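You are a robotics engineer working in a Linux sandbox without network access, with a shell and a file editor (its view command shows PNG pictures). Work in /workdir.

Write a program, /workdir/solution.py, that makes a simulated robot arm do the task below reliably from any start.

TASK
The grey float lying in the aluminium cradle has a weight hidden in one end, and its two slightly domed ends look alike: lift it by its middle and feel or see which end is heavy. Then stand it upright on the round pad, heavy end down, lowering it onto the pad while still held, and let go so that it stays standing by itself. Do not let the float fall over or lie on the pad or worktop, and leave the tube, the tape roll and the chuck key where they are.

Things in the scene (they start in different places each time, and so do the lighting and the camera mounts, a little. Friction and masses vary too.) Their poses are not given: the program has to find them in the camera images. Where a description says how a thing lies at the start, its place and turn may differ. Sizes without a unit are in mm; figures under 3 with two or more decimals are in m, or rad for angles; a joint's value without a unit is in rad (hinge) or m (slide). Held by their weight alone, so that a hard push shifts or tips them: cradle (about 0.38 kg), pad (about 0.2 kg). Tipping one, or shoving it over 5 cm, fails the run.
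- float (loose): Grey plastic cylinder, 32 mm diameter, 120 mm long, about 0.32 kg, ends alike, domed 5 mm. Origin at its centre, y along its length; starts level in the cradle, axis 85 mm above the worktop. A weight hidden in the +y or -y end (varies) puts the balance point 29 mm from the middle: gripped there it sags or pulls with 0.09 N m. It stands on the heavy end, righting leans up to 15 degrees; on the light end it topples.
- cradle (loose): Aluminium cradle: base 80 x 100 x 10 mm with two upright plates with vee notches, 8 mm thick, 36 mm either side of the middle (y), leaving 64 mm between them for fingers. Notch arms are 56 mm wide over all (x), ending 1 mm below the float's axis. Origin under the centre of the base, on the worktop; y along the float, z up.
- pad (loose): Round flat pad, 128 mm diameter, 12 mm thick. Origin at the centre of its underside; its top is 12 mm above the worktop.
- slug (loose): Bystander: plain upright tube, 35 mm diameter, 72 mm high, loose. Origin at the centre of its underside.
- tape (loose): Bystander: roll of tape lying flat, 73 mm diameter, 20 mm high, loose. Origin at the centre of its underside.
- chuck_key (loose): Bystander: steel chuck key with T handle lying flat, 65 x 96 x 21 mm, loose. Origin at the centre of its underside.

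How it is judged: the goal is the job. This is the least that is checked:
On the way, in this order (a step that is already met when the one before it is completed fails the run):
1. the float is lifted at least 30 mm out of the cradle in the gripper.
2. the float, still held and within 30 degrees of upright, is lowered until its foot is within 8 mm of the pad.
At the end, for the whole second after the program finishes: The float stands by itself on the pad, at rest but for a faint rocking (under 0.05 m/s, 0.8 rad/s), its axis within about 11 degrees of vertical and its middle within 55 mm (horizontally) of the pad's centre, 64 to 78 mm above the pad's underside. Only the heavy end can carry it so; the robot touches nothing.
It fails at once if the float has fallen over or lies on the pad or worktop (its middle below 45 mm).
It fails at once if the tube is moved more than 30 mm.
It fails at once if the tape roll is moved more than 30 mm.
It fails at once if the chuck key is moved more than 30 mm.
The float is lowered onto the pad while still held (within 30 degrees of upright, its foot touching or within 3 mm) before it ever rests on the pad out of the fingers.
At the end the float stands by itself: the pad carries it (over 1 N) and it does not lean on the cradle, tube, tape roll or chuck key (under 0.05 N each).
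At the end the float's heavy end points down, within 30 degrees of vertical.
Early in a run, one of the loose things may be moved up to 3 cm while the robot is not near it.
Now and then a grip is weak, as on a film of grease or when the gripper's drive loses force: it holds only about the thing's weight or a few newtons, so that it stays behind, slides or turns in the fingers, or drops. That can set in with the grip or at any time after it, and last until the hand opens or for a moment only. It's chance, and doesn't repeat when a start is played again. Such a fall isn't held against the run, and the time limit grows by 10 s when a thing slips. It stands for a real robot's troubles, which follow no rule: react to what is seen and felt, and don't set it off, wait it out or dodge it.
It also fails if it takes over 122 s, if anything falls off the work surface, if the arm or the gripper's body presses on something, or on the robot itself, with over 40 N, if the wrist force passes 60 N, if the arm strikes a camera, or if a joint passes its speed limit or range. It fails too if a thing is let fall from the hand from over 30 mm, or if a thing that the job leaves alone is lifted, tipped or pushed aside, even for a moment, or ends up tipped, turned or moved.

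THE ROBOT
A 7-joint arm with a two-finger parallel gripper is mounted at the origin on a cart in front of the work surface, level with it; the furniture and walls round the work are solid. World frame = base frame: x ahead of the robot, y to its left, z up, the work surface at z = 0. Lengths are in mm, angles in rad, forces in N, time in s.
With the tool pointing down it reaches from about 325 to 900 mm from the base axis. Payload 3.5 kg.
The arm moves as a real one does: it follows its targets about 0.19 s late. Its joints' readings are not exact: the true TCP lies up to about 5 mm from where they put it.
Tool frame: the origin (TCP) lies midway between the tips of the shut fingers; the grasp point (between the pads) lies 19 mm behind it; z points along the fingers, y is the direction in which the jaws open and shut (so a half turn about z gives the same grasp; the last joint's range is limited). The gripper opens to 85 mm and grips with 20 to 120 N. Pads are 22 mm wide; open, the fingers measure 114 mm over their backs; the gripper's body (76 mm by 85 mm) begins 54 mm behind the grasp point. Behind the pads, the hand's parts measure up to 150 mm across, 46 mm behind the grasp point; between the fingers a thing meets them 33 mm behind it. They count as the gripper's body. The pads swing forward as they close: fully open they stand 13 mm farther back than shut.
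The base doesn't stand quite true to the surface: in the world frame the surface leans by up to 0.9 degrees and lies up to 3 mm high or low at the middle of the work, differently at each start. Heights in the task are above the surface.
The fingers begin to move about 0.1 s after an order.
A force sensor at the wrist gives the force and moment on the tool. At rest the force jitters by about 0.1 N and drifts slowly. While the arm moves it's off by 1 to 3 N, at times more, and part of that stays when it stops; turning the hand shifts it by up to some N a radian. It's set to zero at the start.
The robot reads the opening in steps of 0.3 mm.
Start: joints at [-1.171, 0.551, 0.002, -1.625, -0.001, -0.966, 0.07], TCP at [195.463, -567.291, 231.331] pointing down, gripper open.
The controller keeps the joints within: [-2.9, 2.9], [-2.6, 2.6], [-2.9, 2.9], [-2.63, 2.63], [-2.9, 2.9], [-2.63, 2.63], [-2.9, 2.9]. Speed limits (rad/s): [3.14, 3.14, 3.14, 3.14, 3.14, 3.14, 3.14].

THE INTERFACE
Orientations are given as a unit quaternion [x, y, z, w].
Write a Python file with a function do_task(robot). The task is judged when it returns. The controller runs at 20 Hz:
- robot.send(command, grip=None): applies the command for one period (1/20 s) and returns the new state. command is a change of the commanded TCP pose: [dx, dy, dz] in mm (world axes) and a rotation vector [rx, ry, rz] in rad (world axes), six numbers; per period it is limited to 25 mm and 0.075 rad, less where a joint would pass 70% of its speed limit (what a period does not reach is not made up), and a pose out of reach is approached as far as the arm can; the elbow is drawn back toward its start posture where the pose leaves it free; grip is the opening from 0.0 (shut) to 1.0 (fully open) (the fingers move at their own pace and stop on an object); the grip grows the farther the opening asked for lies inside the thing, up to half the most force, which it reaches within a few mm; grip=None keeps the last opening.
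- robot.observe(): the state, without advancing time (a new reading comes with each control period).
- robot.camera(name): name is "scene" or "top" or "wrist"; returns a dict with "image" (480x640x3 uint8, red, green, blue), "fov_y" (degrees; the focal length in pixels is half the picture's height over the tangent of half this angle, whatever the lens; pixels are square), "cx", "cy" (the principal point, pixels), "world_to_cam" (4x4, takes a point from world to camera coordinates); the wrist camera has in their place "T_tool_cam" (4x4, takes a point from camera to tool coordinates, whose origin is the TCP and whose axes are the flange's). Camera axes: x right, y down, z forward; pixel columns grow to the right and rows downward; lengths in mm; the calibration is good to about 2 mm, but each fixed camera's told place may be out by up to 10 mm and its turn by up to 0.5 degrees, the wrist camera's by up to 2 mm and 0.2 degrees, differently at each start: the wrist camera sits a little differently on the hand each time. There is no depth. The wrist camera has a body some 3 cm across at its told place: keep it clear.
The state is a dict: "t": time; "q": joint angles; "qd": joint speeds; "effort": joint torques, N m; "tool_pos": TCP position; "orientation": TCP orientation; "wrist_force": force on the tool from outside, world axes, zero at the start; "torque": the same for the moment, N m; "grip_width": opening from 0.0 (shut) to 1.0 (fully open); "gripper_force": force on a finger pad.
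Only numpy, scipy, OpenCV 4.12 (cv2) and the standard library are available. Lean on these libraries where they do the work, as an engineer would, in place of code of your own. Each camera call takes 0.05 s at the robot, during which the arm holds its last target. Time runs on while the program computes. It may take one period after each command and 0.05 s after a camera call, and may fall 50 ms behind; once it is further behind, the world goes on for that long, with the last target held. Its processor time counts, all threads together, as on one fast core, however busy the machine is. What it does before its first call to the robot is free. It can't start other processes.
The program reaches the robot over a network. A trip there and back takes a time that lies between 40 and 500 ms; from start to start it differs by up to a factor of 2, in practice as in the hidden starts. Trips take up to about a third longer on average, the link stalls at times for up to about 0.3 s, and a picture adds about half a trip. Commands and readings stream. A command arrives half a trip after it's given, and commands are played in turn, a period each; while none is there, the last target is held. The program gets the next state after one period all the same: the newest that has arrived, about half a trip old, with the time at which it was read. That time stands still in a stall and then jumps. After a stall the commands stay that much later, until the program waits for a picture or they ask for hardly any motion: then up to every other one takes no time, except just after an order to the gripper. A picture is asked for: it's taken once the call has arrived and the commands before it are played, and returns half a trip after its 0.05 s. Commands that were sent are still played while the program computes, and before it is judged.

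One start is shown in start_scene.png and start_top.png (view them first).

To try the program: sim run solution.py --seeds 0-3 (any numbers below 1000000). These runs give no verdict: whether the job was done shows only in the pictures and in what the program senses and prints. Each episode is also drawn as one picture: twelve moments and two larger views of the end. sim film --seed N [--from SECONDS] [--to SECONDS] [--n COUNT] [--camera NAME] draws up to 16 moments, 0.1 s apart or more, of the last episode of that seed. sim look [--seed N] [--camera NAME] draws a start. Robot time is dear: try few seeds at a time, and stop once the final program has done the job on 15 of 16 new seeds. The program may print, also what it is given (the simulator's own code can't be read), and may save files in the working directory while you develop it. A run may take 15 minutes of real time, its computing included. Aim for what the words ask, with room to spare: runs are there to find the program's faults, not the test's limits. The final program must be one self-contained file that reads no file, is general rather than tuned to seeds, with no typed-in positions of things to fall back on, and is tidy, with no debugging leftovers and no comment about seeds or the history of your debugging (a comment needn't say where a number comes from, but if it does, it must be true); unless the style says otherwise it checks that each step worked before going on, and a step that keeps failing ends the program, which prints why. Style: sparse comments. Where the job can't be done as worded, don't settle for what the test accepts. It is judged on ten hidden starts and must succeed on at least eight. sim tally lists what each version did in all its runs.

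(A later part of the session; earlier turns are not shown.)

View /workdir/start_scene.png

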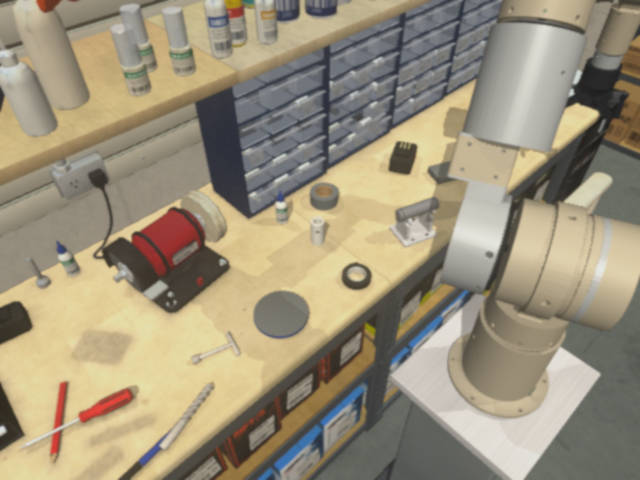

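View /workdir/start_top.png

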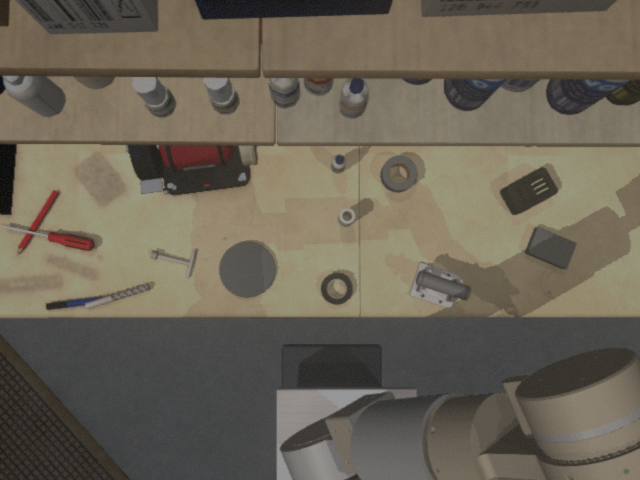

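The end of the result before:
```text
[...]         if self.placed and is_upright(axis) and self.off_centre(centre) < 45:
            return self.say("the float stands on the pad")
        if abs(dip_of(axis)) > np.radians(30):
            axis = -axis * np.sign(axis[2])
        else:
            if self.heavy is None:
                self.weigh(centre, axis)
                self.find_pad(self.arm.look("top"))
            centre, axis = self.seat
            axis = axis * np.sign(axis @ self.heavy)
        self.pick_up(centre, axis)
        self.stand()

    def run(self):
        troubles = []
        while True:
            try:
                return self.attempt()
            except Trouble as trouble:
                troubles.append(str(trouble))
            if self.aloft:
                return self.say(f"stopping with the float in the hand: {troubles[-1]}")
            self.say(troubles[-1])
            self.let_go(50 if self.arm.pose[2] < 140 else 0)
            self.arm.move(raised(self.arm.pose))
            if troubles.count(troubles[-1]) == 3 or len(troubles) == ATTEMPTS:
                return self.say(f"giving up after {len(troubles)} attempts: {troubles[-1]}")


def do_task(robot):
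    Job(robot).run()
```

```bash
cd /workdir && time sim run solution.py --seeds 108-111
```

```text
seed 108: ran (64.23 s, 1.01 s of it while the program computed)
  peaks (forces smoothed over 0.04 s; joint_speed as a share of its limit): {'wrist_N': 17.09, 'joint_speed': 0.42}
  printed:
    [ 17.8 s] the balance point lies -25 mm from the middle
    [ 62.6 s] the float stands on its heavy end, 7 mm from the pad's centre, leaning about 6 degrees
seed 109: ran (54.5 s, 1.43 s of it while the program computed)
  peaks (forces smoothed over 0.04 s; joint_speed as a share of its limit): {'wrist_N': 14.94, 'joint_speed': 0.51}
  printed:
    [ 13.9 s] the float has moved 5 mm in the fingers
    [ 14.3 s] the balance point lies -30 mm from the middle
    [ 52.8 s] the float stands on its heavy end, 5 mm from the pad's centre, leaning about 8 degrees
seed 110: ran (58.1 s, 1.41 s of it while the program computed)
  peaks (forces smoothed over 0.04 s; joint_speed as a share of its limit): {'wrist_N': 18.75, 'joint_speed': 0.46}
  printed:
    [ 15.6 s] the balance point lies +30 mm from the middle
    [ 56.5 s] the float stands on its heavy end, 7 mm from the pad's centre, leaning about 6 degrees
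seed 111: ran (65.28 s, 1.56 s of it while the program computed)
  peaks (forces smoothed over 0.04 s; joint_speed as a share of its limit): {'wrist_N': 18.29, 'joint_speed': 0.42}
  printed:
    [ 17.6 s] the balance point lies -28 mm from the middle
    [ 63.5 s] the float stands on its heavy end, 7 mm from the pad's centre, leaning about 7 degrees
seed 108 drawn, picture: /workdir/pics/film_30_108.png
seed 109 drawn, picture: /workdir/pics/film_30_109.png
seed 110 drawn, picture: /workdir/pics/film_30_110.png
seed 111 drawn, picture: /workdir/pics/film_30_111.png
4 run

real	2m1.808s
user	0m0.050s
sys	0m0.009s
```

View /workdir/pics/film_30_109.png

View /workdir/pics/film_30_108.png

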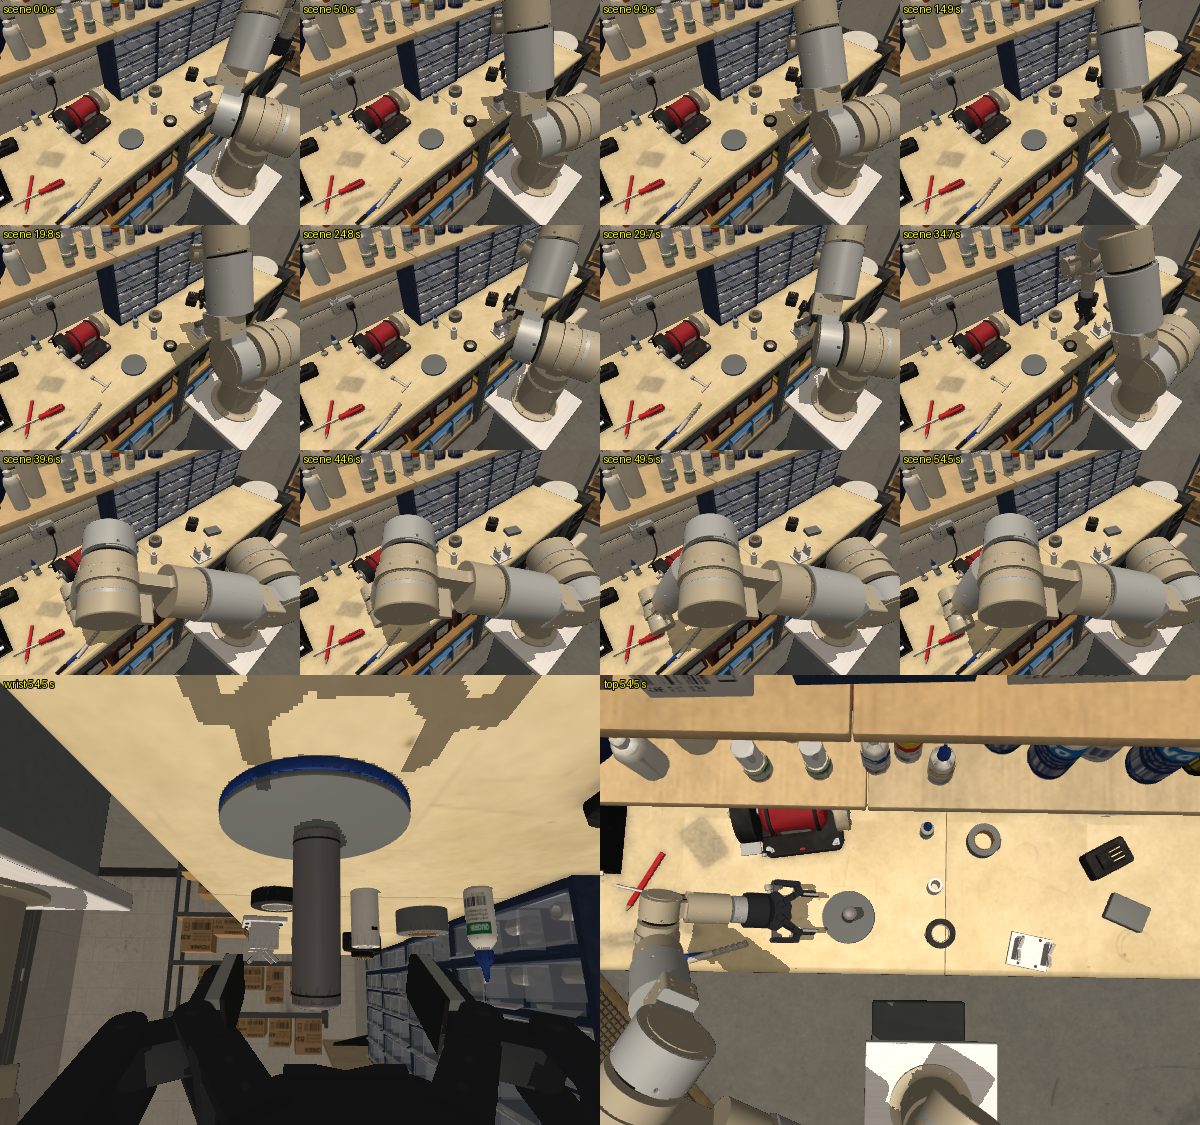

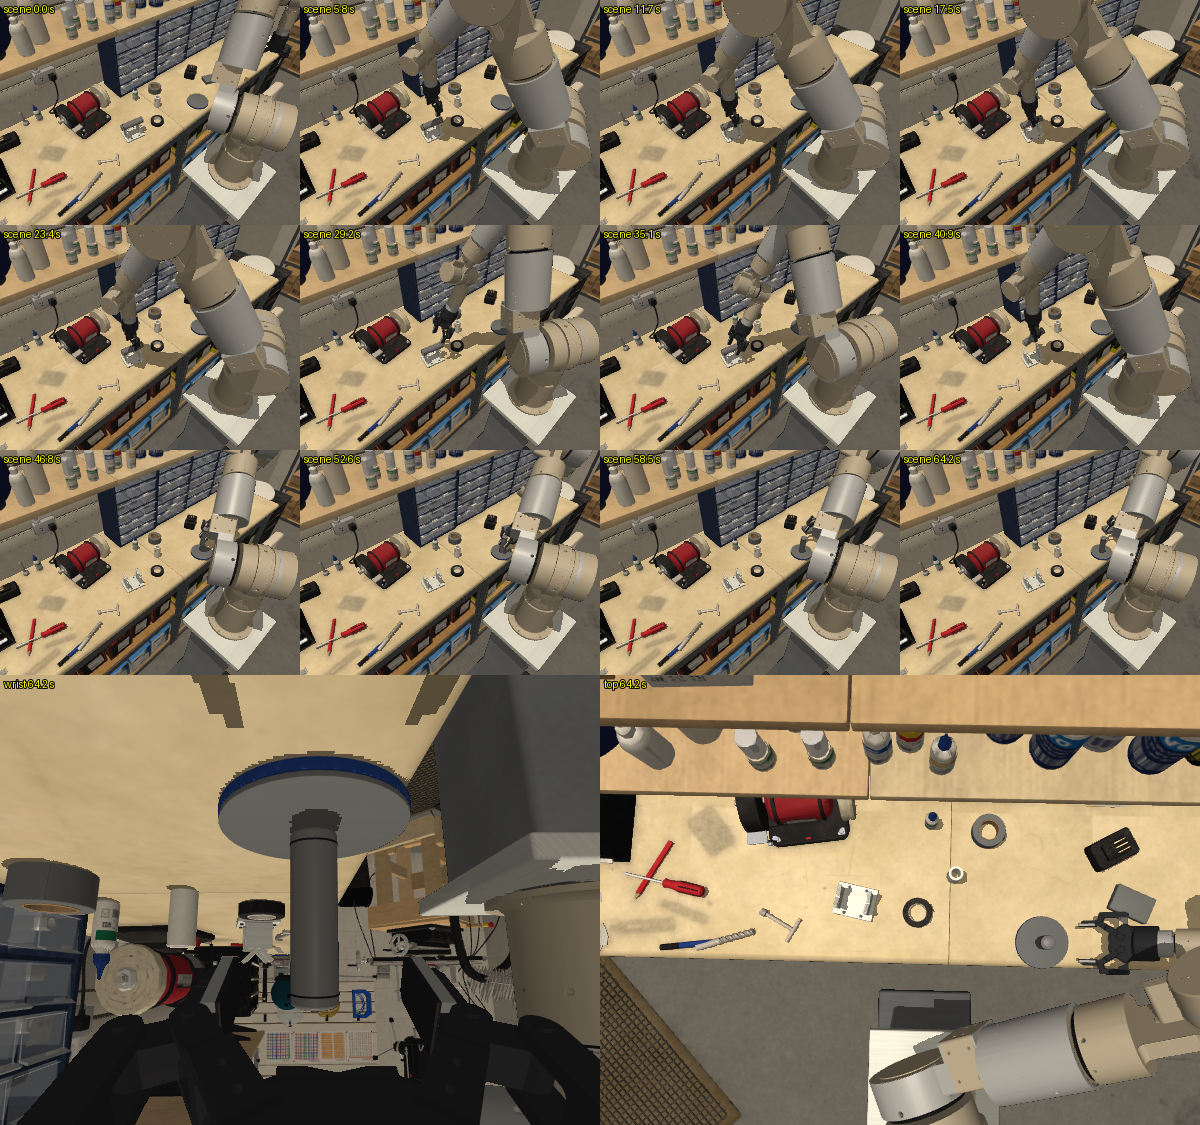

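```bash
cd /workdir && sim run solution.py --seeds 112-115
```

```text
seed 112: ran (65.91 s, 0.88 s of it while the program computed)
  peaks (forces smoothed over 0.04 s; joint_speed as a share of its limit): {'wrist_N': 16.25, 'joint_speed': 0.45}
  printed:
    [ 16.8 s] the balance point lies +27 mm from the middle
    [ 41.2 s] the float has moved 3 mm in the fingers
    [ 64.4 s] the float stands on its heavy end, 6 mm from the pad's centre, leaning about 7 degrees
seed 113: ran (57.5 s, 1.38 s of it while the program computed)
  peaks (forces smoothed over 0.04 s; joint_speed as a share of its limit): {'wrist_N': 14.2, 'joint_speed': 0.48}
  printed:
    [ 15.4 s] the balance point lies -29 mm from the middle
    [ 55.8 s] the float stands on its heavy end, 6 mm from the pad's centre, leaning about 7 degrees
seed 114: ran (61.64 s, 1.2 s of it while the program computed)
  peaks (forces smoothed over 0.04 s; joint_speed as a share of its limit): {'wrist_N': 16.2, 'joint_speed': 0.52}
  printed:
    [ 16.1 s] the balance point lies -31 mm from the middle
    [ 60.0 s] the float stands on its heavy end, 6 mm from the pad's centre, leaning about 4 degrees
seed 115: ran (61.28 s, 1.33 s of it while the program computed)
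  peaks (forces smoothed over 0.04 s; joint_speed as a share of its limit): {'wrist_N': 15.75, 'joint_speed': 0.51}
  printed:
    [ 15.7 s] the balance point lies -32 mm from the middle
    [ 59.4 s] the float stands on its heavy end, 6 mm from the pad's centre, leaning about 8 degrees
seed 112 drawn, picture: /workdir/pics/film_34_112.png
seed 113 drawn, picture: /workdir/pics/film_34_113.png
seed 114 drawn, picture: /workdir/pics/film_34_114.png
seed 115 drawn, picture: /workdir/pics/film_34_115.png
4 run
```

```bash
cd /workdir && sim run solution.py --seeds 116-119
```

```text
seed 116: ran (51.68 s, 1.44 s of it while the program computed)
  peaks (forces smoothed over 0.04 s; joint_speed as a share of its limit): {'wrist_N': 10.32, 'joint_speed': 0.49}
  printed:
    [ 15.8 s] the balance point lies +30 mm from the middle
    [ 50.0 s] the float stands on its heavy end, 6 mm from the pad's centre, leaning about 6 degrees
seed 117: ran (52.86 s, 1.17 s of it while the program computed)
  peaks (forces smoothed over 0.04 s; joint_speed as a share of its limit): {'wrist_N': 13.7, 'joint_speed': 0.49}
  printed:
    [ 15.6 s] the float has moved 4 mm in the fingers
    [ 15.9 s] the balance point lies +31 mm from the middle
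    [ 51.3 s] the float stands on its heavy end, 6 mm from the pad's centre, leaning about 5 degrees
seed 118: ran (61.2 s, 2.26 s of it while the program computed)
  peaks (forces smoothed over 0.04 s; joint_speed as a share of its limit): {'wrist_N': 15.88, 'joint_speed': 0.5}
  printed:
    [ 15.8 s] the balance point lies -26 mm from the middle
    [ 59.4 s] the float stands on its heavy end, 6 mm from the pad's centre, leaning about 6 degrees
seed 119: ran (58.05 s, 1.02 s of it while the program computed)
  peaks (forces smoothed over 0.04 s; joint_speed as a share of its limit): {'wrist_N': 19.66, 'joint_speed': 0.49}
  printed:
    [ 17.7 s] the balance point lies +32 mm from the middle
    [ 56.4 s] the float stands on its heavy end, 6 mm from the pad's centre, leaning about 6 degrees
seed 116 drawn, picture: /workdir/pics/film_38_116.png
seed 117 drawn, picture: /workdir/pics/film_38_117.png
seed 118 drawn, picture: /workdir/pics/film_38_118.png
seed 119 drawn, picture: /workdir/pics/film_38_119.png
4 run
```

```bash
cd /workdir && sim run solution.py --seeds 120-123
```

```text
seed 120: ran (71.58 s, 4.91 s of it while the program computed)
  peaks (forces smoothed over 0.04 s; joint_speed as a share of its limit): {'wrist_N': 21.2, 'joint_speed': 0.45}
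  printed:
    [ 17.9 s] the balance point lies -27 mm from the middle
    [ 48.0 s] the float has moved 3 mm in the fingers
    [ 69.9 s] the float stands on its heavy end, 8 mm from the pad's centre, leaning about 6 degrees
seed 121: ran (58.74 s, 1.18 s of it while the program computed)
  peaks (forces smoothed over 0.04 s; joint_speed as a share of its limit): {'wrist_N': 8.31, 'joint_speed': 0.46}
  printed:
    [ 15.6 s] the balance point lies -29 mm from the middle
    [ 57.2 s] the float stands on its heavy end, 5 mm from the pad's centre, leaning about 4 degrees
seed 122: ran (65.31 s, 1.02 s of it while the program computed)
  peaks (forces smoothed over 0.04 s; joint_speed as a share of its limit): {'wrist_N': 20.16, 'joint_speed': 0.41}
  printed:
    [ 17.7 s] the balance point lies -28 mm from the middle
    [ 63.7 s] the float stands on its heavy end, 5 mm from the pad's centre, leaning about 4 degrees
seed 123: ran (65.21 s, 8.23 s of it while the program computed)
  peaks (forces smoothed over 0.04 s; joint_speed as a share of its limit): {'wrist_N': 12.37, 'joint_speed': 0.51}
  printed:
    [ 14.2 s] the balance point lies -25 mm from the middle
    [ 43.4 s] the float has moved 8 mm in the fingers
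    [ 63.6 s] the float stands on its heavy end, 3 mm from the pad's centre, leaning about 6 degrees
seed 120 drawn, picture: /workdir/pics/film_42_120.png
seed 121 drawn, picture: /workdir/pics/film_42_121.png
seed 122 drawn, picture: /workdir/pics/film_42_122.png
seed 123 drawn, picture: /workdir/pics/film_42_123.png
4 run
```

```bash
cd /workdir && for s in $(seq 108 123); do sim look --seed $s --camera top; done; ls pics | tail -30; sim tally
```

View /workdir/pics/film_42_123.png

```text
picture: /workdir/pics/look_87.png
picture: /workdir/pics/look_88.png
picture: /workdir/pics/look_89.png
picture: /workdir/pics/look_90.png
picture: /workdir/pics/look_91.png
picture: /workdir/pics/look_92.png
picture: /workdir/pics/look_93.png
picture: /workdir/pics/look_94.png
picture: /workdir/pics/look_95.png
picture: /workdir/pics/look_96.png
picture: /workdir/pics/look_97.png
picture: /workdir/pics/look_98.png
picture: /workdir/pics/look_99.png
picture: /workdir/pics/look_100.png
picture: /workdir/pics/look_101.png
picture: /workdir/pics/look_102.png
look_82.png
look_83.png
look_84.png
look_85.png
look_86.png
look_87.png
look_88.png
look_89.png
look_9.png
look_90.png
look_91.png
look_92.png
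look_93.png
look_94.png
look_95.png
look_96.png
look_97.png
look_98.png
look_99.png
part_0_2.png
part_10_106.png
part_1_2.png
part_2_6.png
part_3_6.png
part_4_3.png
part_5_3.png
part_6_3.png
part_7_102.png
part_8_102.png
part_9_106.png
version 1, probe.py: 1 runs, on seeds 1; peak wrist force 1 N, highest fall 0 mm, largest shift of a thing to be left alone 0 mm
version 2, dev.py: 1 runs, on seeds 1; peak wrist force 22 N, highest fall 0 mm, largest shift of a thing to be left alone 4 mm
version 3, dev.py: 3 runs, on seeds 2-4; peak wrist force 22 N, highest fall 0 mm, largest shift of a thing to be left alone 0 mm
version 4, dev.py: 4 runs, on seeds 5-8; peak wrist force 20 N, highest fall 0 mm, largest shift of a thing to be left alone 2 mm
version 5, inj.py: 2 runs, on seeds 3,6; peak wrist force 18 N, highest fall 685 mm, largest shift of a thing to be left alone 1 mm
version 6, inj.py: 2 runs, on seeds 3,7; peak wrist force 20 N, highest fall 1 mm, largest shift of a thing to be left alone 4 mm
version 7, inj.py: 2 runs, on seeds 9-10; peak wrist force 2 N, highest fall 0 mm, largest shift of a thing to be left alone 0 mm
version 8, inj.py: 2 runs, on seeds 9-10; peak wrist force 16 N, highest fall 0 mm, largest shift of a thing to be left alone 1 mm
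version 9, solution.py: 4 runs, on seeds 100-103; peak wrist force 60 N, highest fall 0 mm, largest shift of a thing to be left alone 1 mm
version 10, solution.py: 4 runs, on seeds 104-107; peak wrist force 61 N, highest fall 0 mm, largest shift of a thing to be left alone 0 mm
version 11, inj.py: 1 runs, on seeds 106; peak wrist force 6 N, highest fall 0 mm, largest shift of a thing to be left alone 0 mm
version 12, solution.py as it stands: 16 runs, on seeds 108-123; peak wrist force 21 N, highest fall 0 mm, largest shift of a thing to be left alone 3 mm
```

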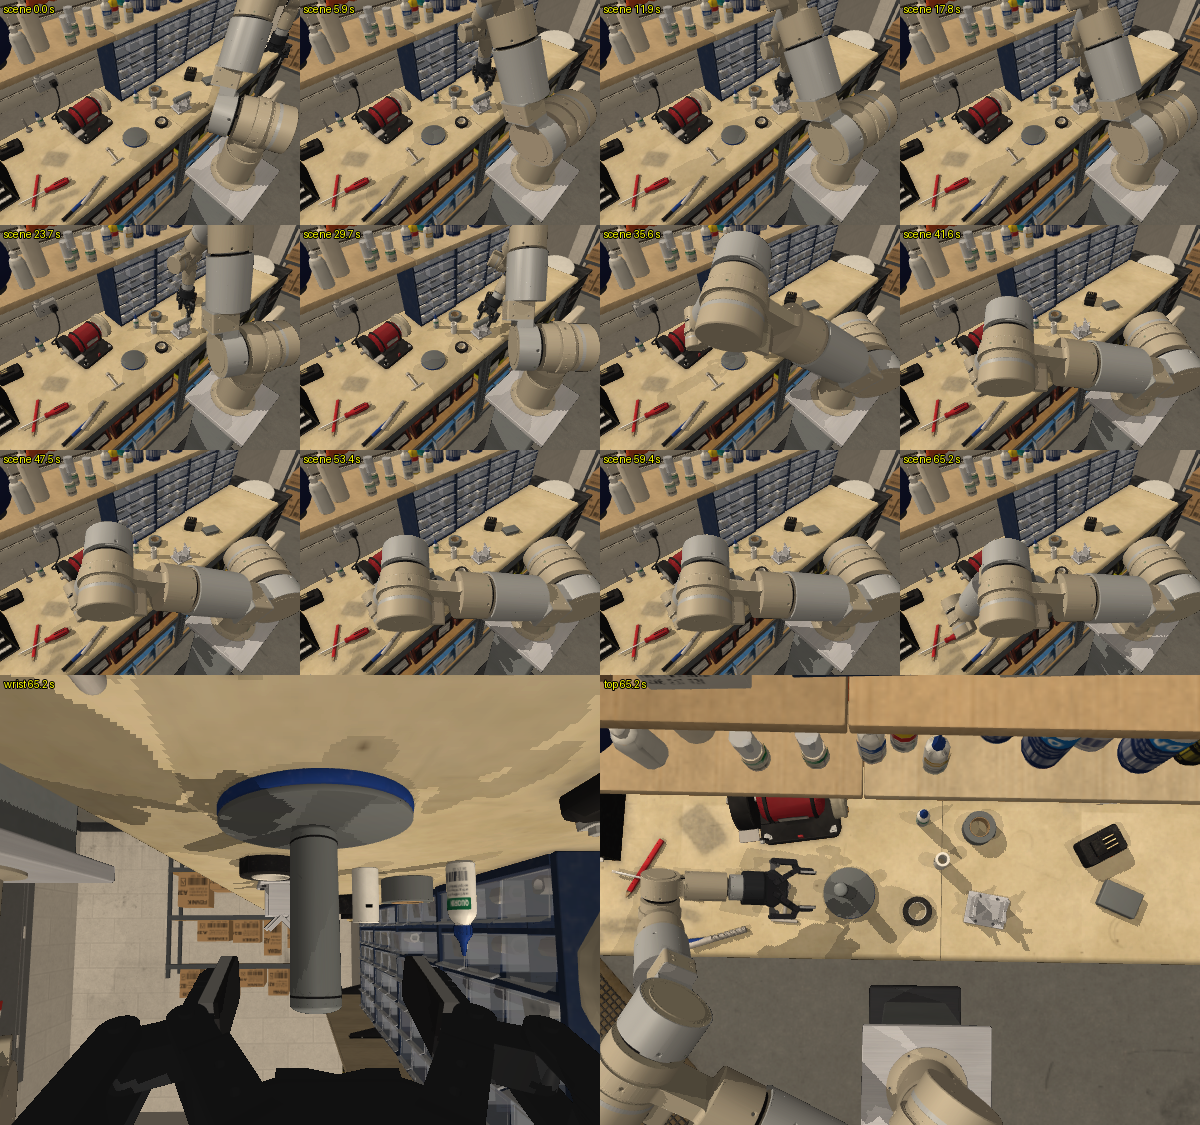

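```bash
cd /workdir && cat > cmp.py <<'E'
import cv2,glob,numpy as np
ends=[];difs=[];wr=[]
for i,s in enumerate(range(108,124)):
    f=cv2.imread(glob.glob(f'pics/film_*_{s}.png')[0]); a=cv2.imread(f'pics/look_{87+i}.png')
    e=f[675:,600:]; w=f[675:,:600]
    if i==0: print(a.shape,e.shape)
    a=cv2.resize(a,(e.shape[1],e.shape[0]),interpolation=cv2.INTER_AREA)
    o=np.dstack([cv2.cvtColor(a,6),cv2.cvtColor(a,6),cv2.cvtColor(e,6)])[130:310,100:520]
    o=cv2.resize(o,None,fx=1.8,fy=1.8,interpolation=cv2.INTER_CUBIC); cv2.putText(o,str(s),(5,20),0,.7,(0,0,255),2); difs.append(o)
    w=cv2.resize(w,(360,270)); cv2.putText(w,str(s),(5,40),0,.7,(0,0,255),2); wr.append(w)
cv2.imwrite('m1.png',np.vstack([np.hstack(difs[i:i+2]) for i in range(0,8,2)]))
cv2.imwrite('m2.png',np.vstack([np.hstack(difs[i:i+2]) for i in range(8,16,2)]))
cv2.imwrite('m3.png',np.vstack([np.hstack(wr[i:i+4]) for i in range(0,16,4)]))
E
python3 cmp.py
```

View /workdir/m1.png

View /workdir/m2.png

View /workdir/m3.png

```text
(480, 640, 3) (450, 600, 3)
```

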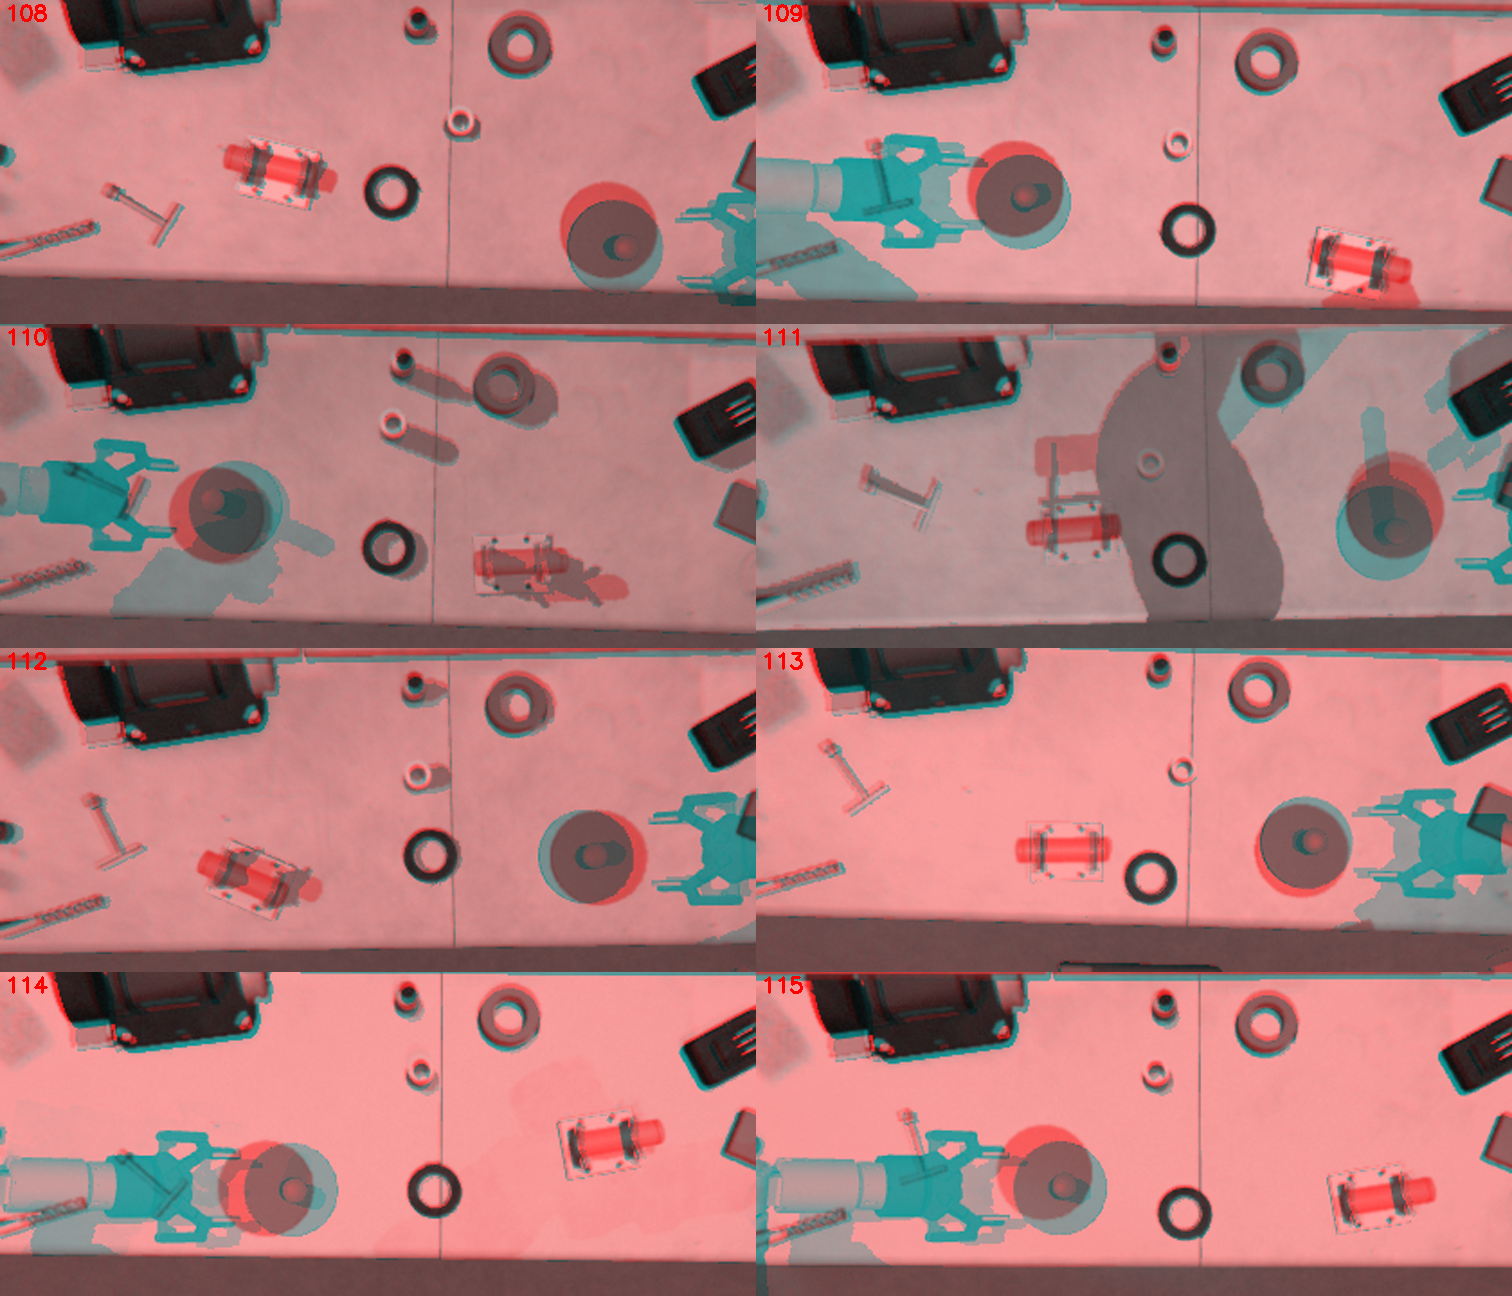

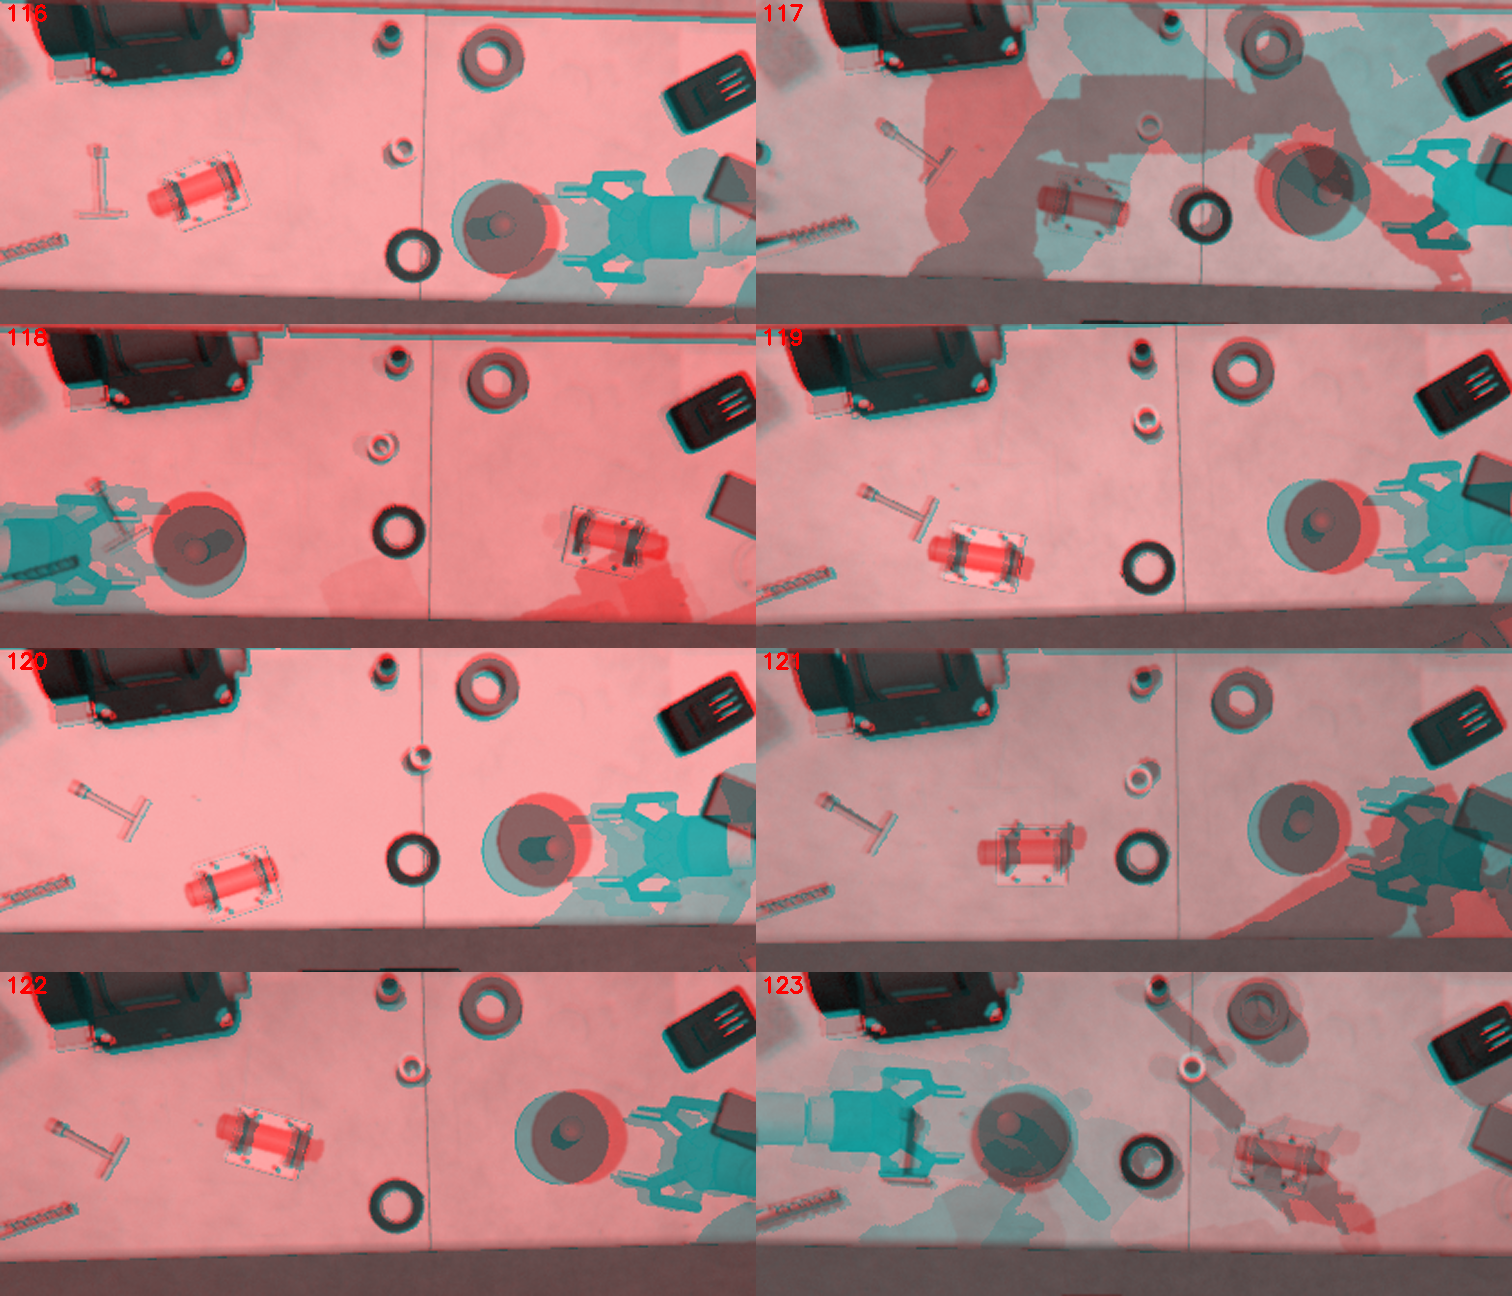

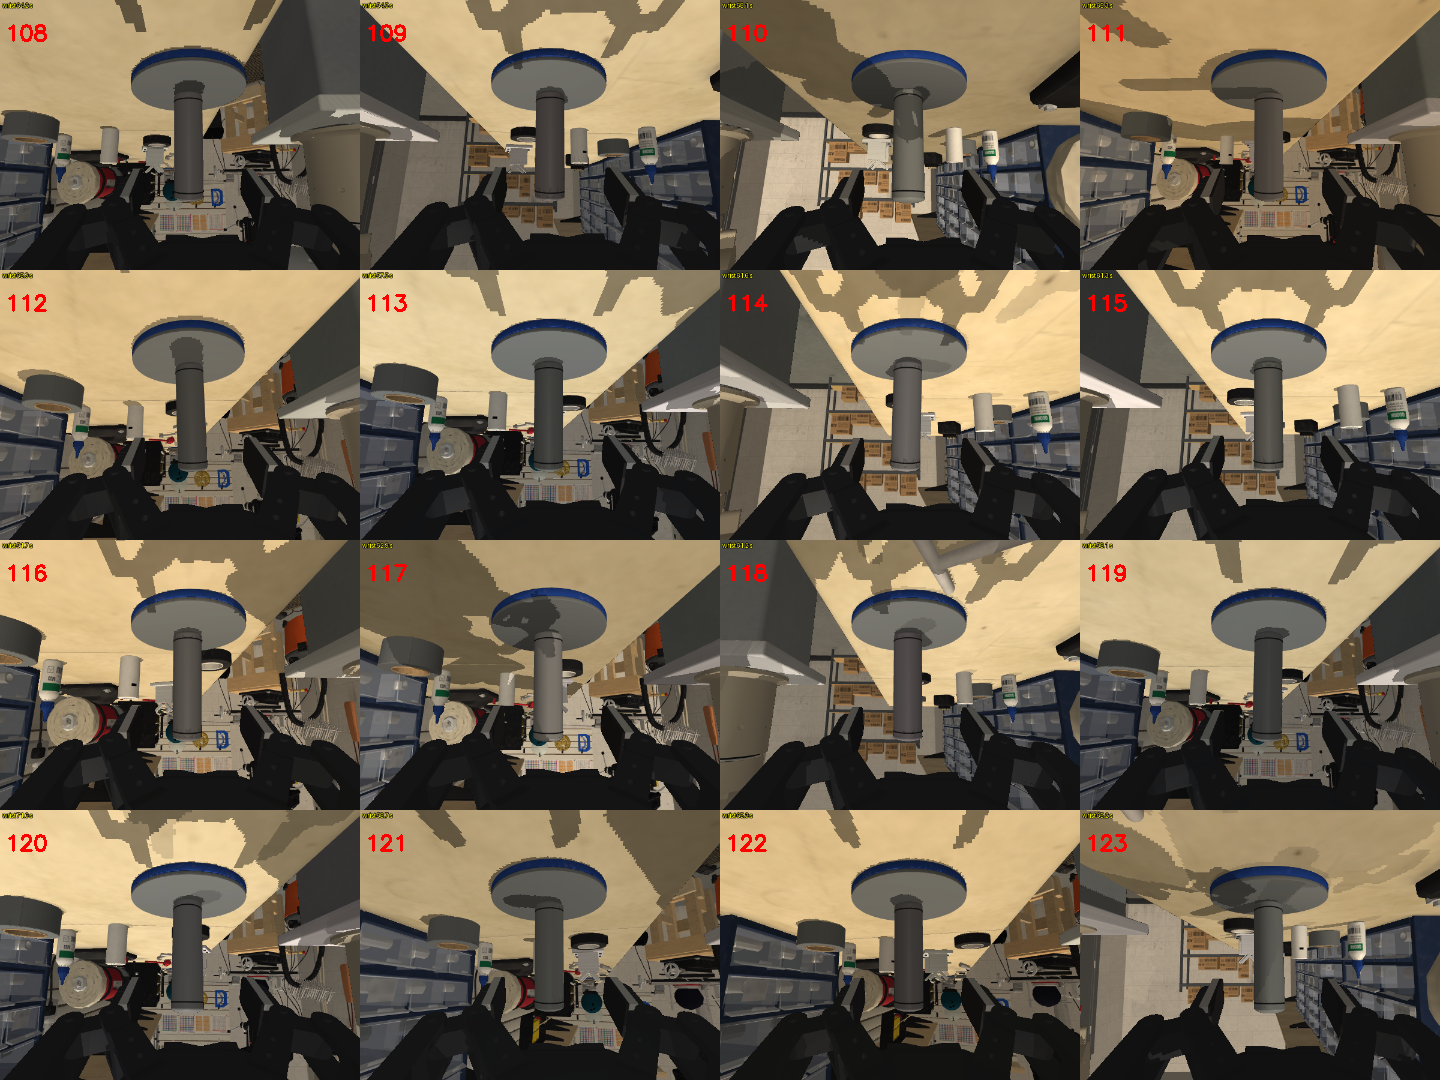

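```bash
cd /workdir && sim film --seed 109 --camera top --from 0 --to 30 --n 16
```

```text
picture: /workdir/pics/part_11_109.png
```

View /workdir/pics/part_11_109.png

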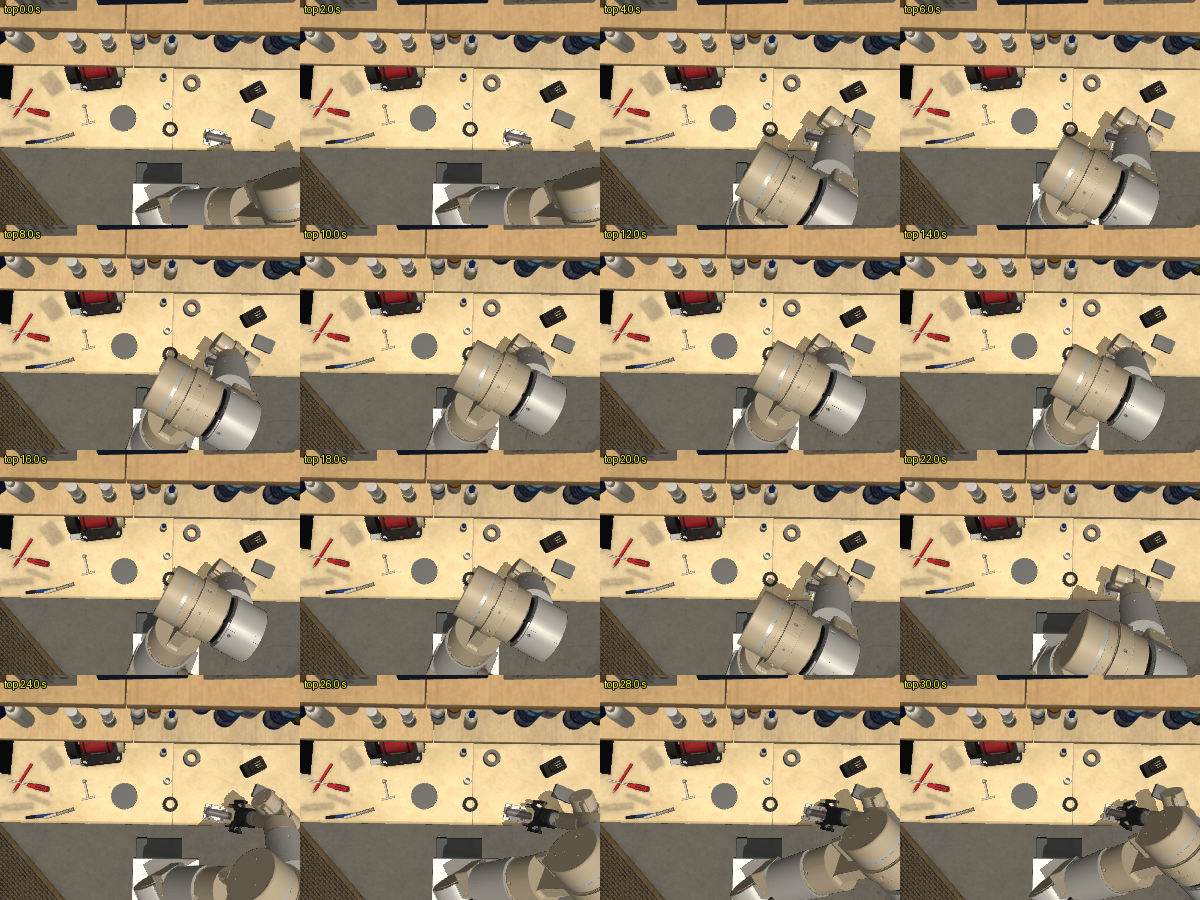

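```bash
cd /workdir && sim film --seed 109 --camera top --from 0 --to 54 --n 2 && python3 -c "
import cv2,glob;print(cv2.imread('pics/part_12_109.png').shape)"
```

```text
picture: /workdir/pics/part_12_109.png
(450, 1200, 3)
```

```bash
cd /workdir && cat > cmp2.py <<'E'
import cv2,subprocess,numpy as np
out=[]
for s,T in zip(range(108,124),[64,54,58,65,65,57,61,61,51,52,61,58,71,58,65,65]):
    p=subprocess.run(f'sim film --seed {s} --camera top --from 0 --to {T} --n 2',shell=True,capture_output=True,text=True).stdout.split()[-1]
    f=cv2.imread(p); a,e=f[:,:600],f[:,600:]
    o=np.dstack([cv2.cvtColor(a,6),cv2.cvtColor(a,6),cv2.cvtColor(e,6)])[170:310,130:490]
    o=cv2.resize(o,None,fx=2.2,fy=2.2,interpolation=cv2.INTER_CUBIC); cv2.putText(o,str(s),(5,20),0,.7,(0,0,255),2); out.append(o)
cv2.imwrite('m1.png',np.vstack([np.hstack(out[i:i+2]) for i in range(0,8,2)]))
cv2.imwrite('m2.png',np.vstack([np.hstack(out[i:i+2]) for i in range(8,16,2)]))
E
python3 cmp2.py
```

View /workdir/m1.png

View /workdir/m2.png

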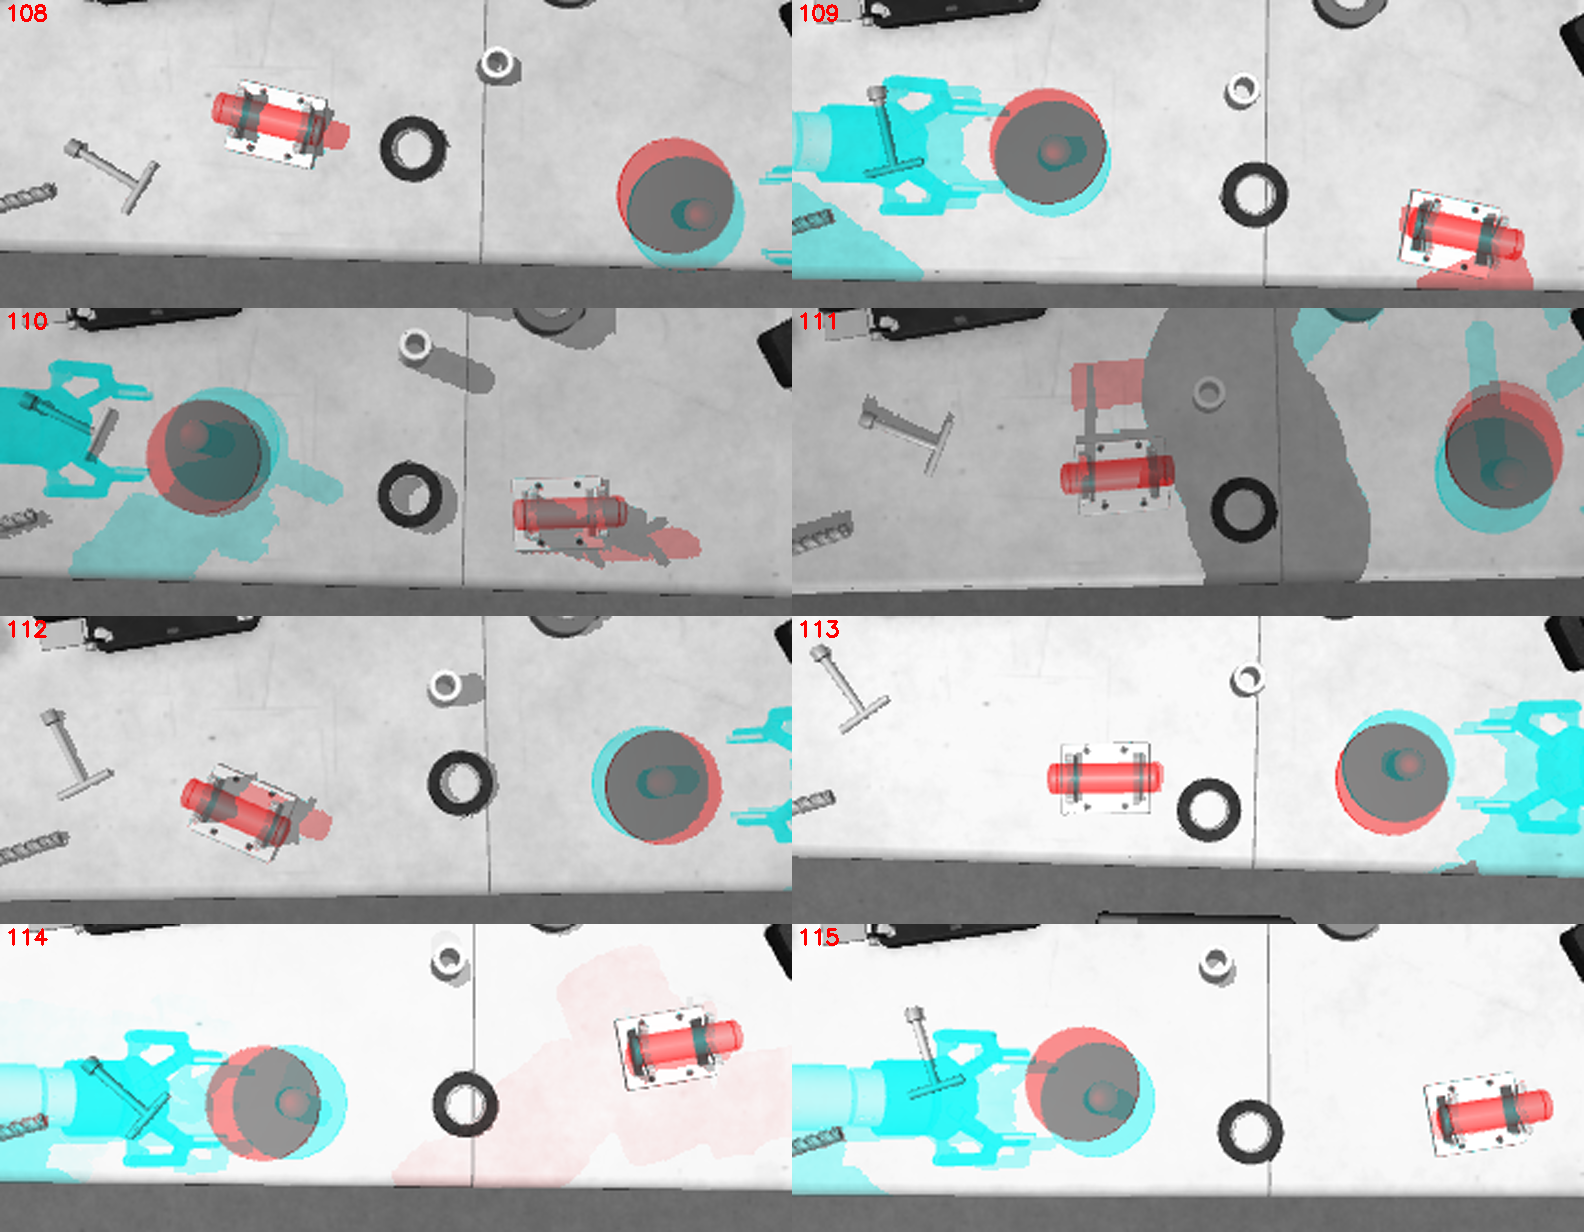

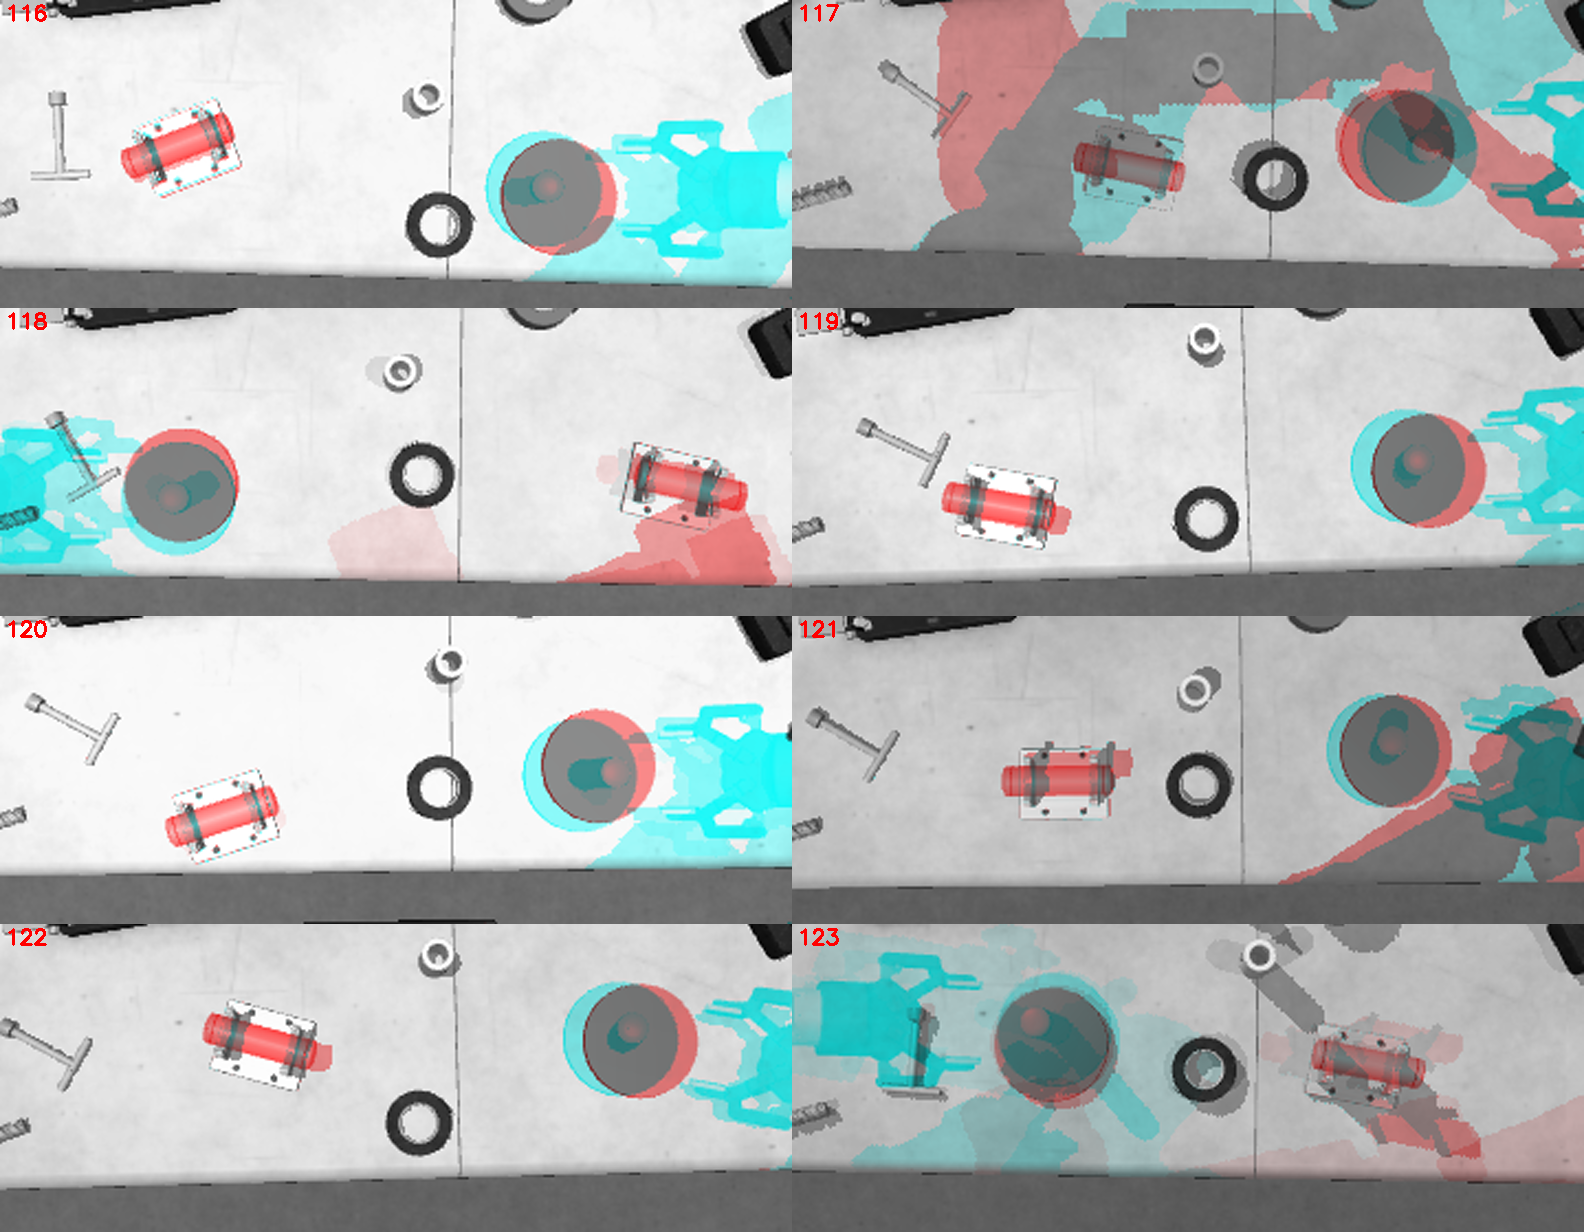

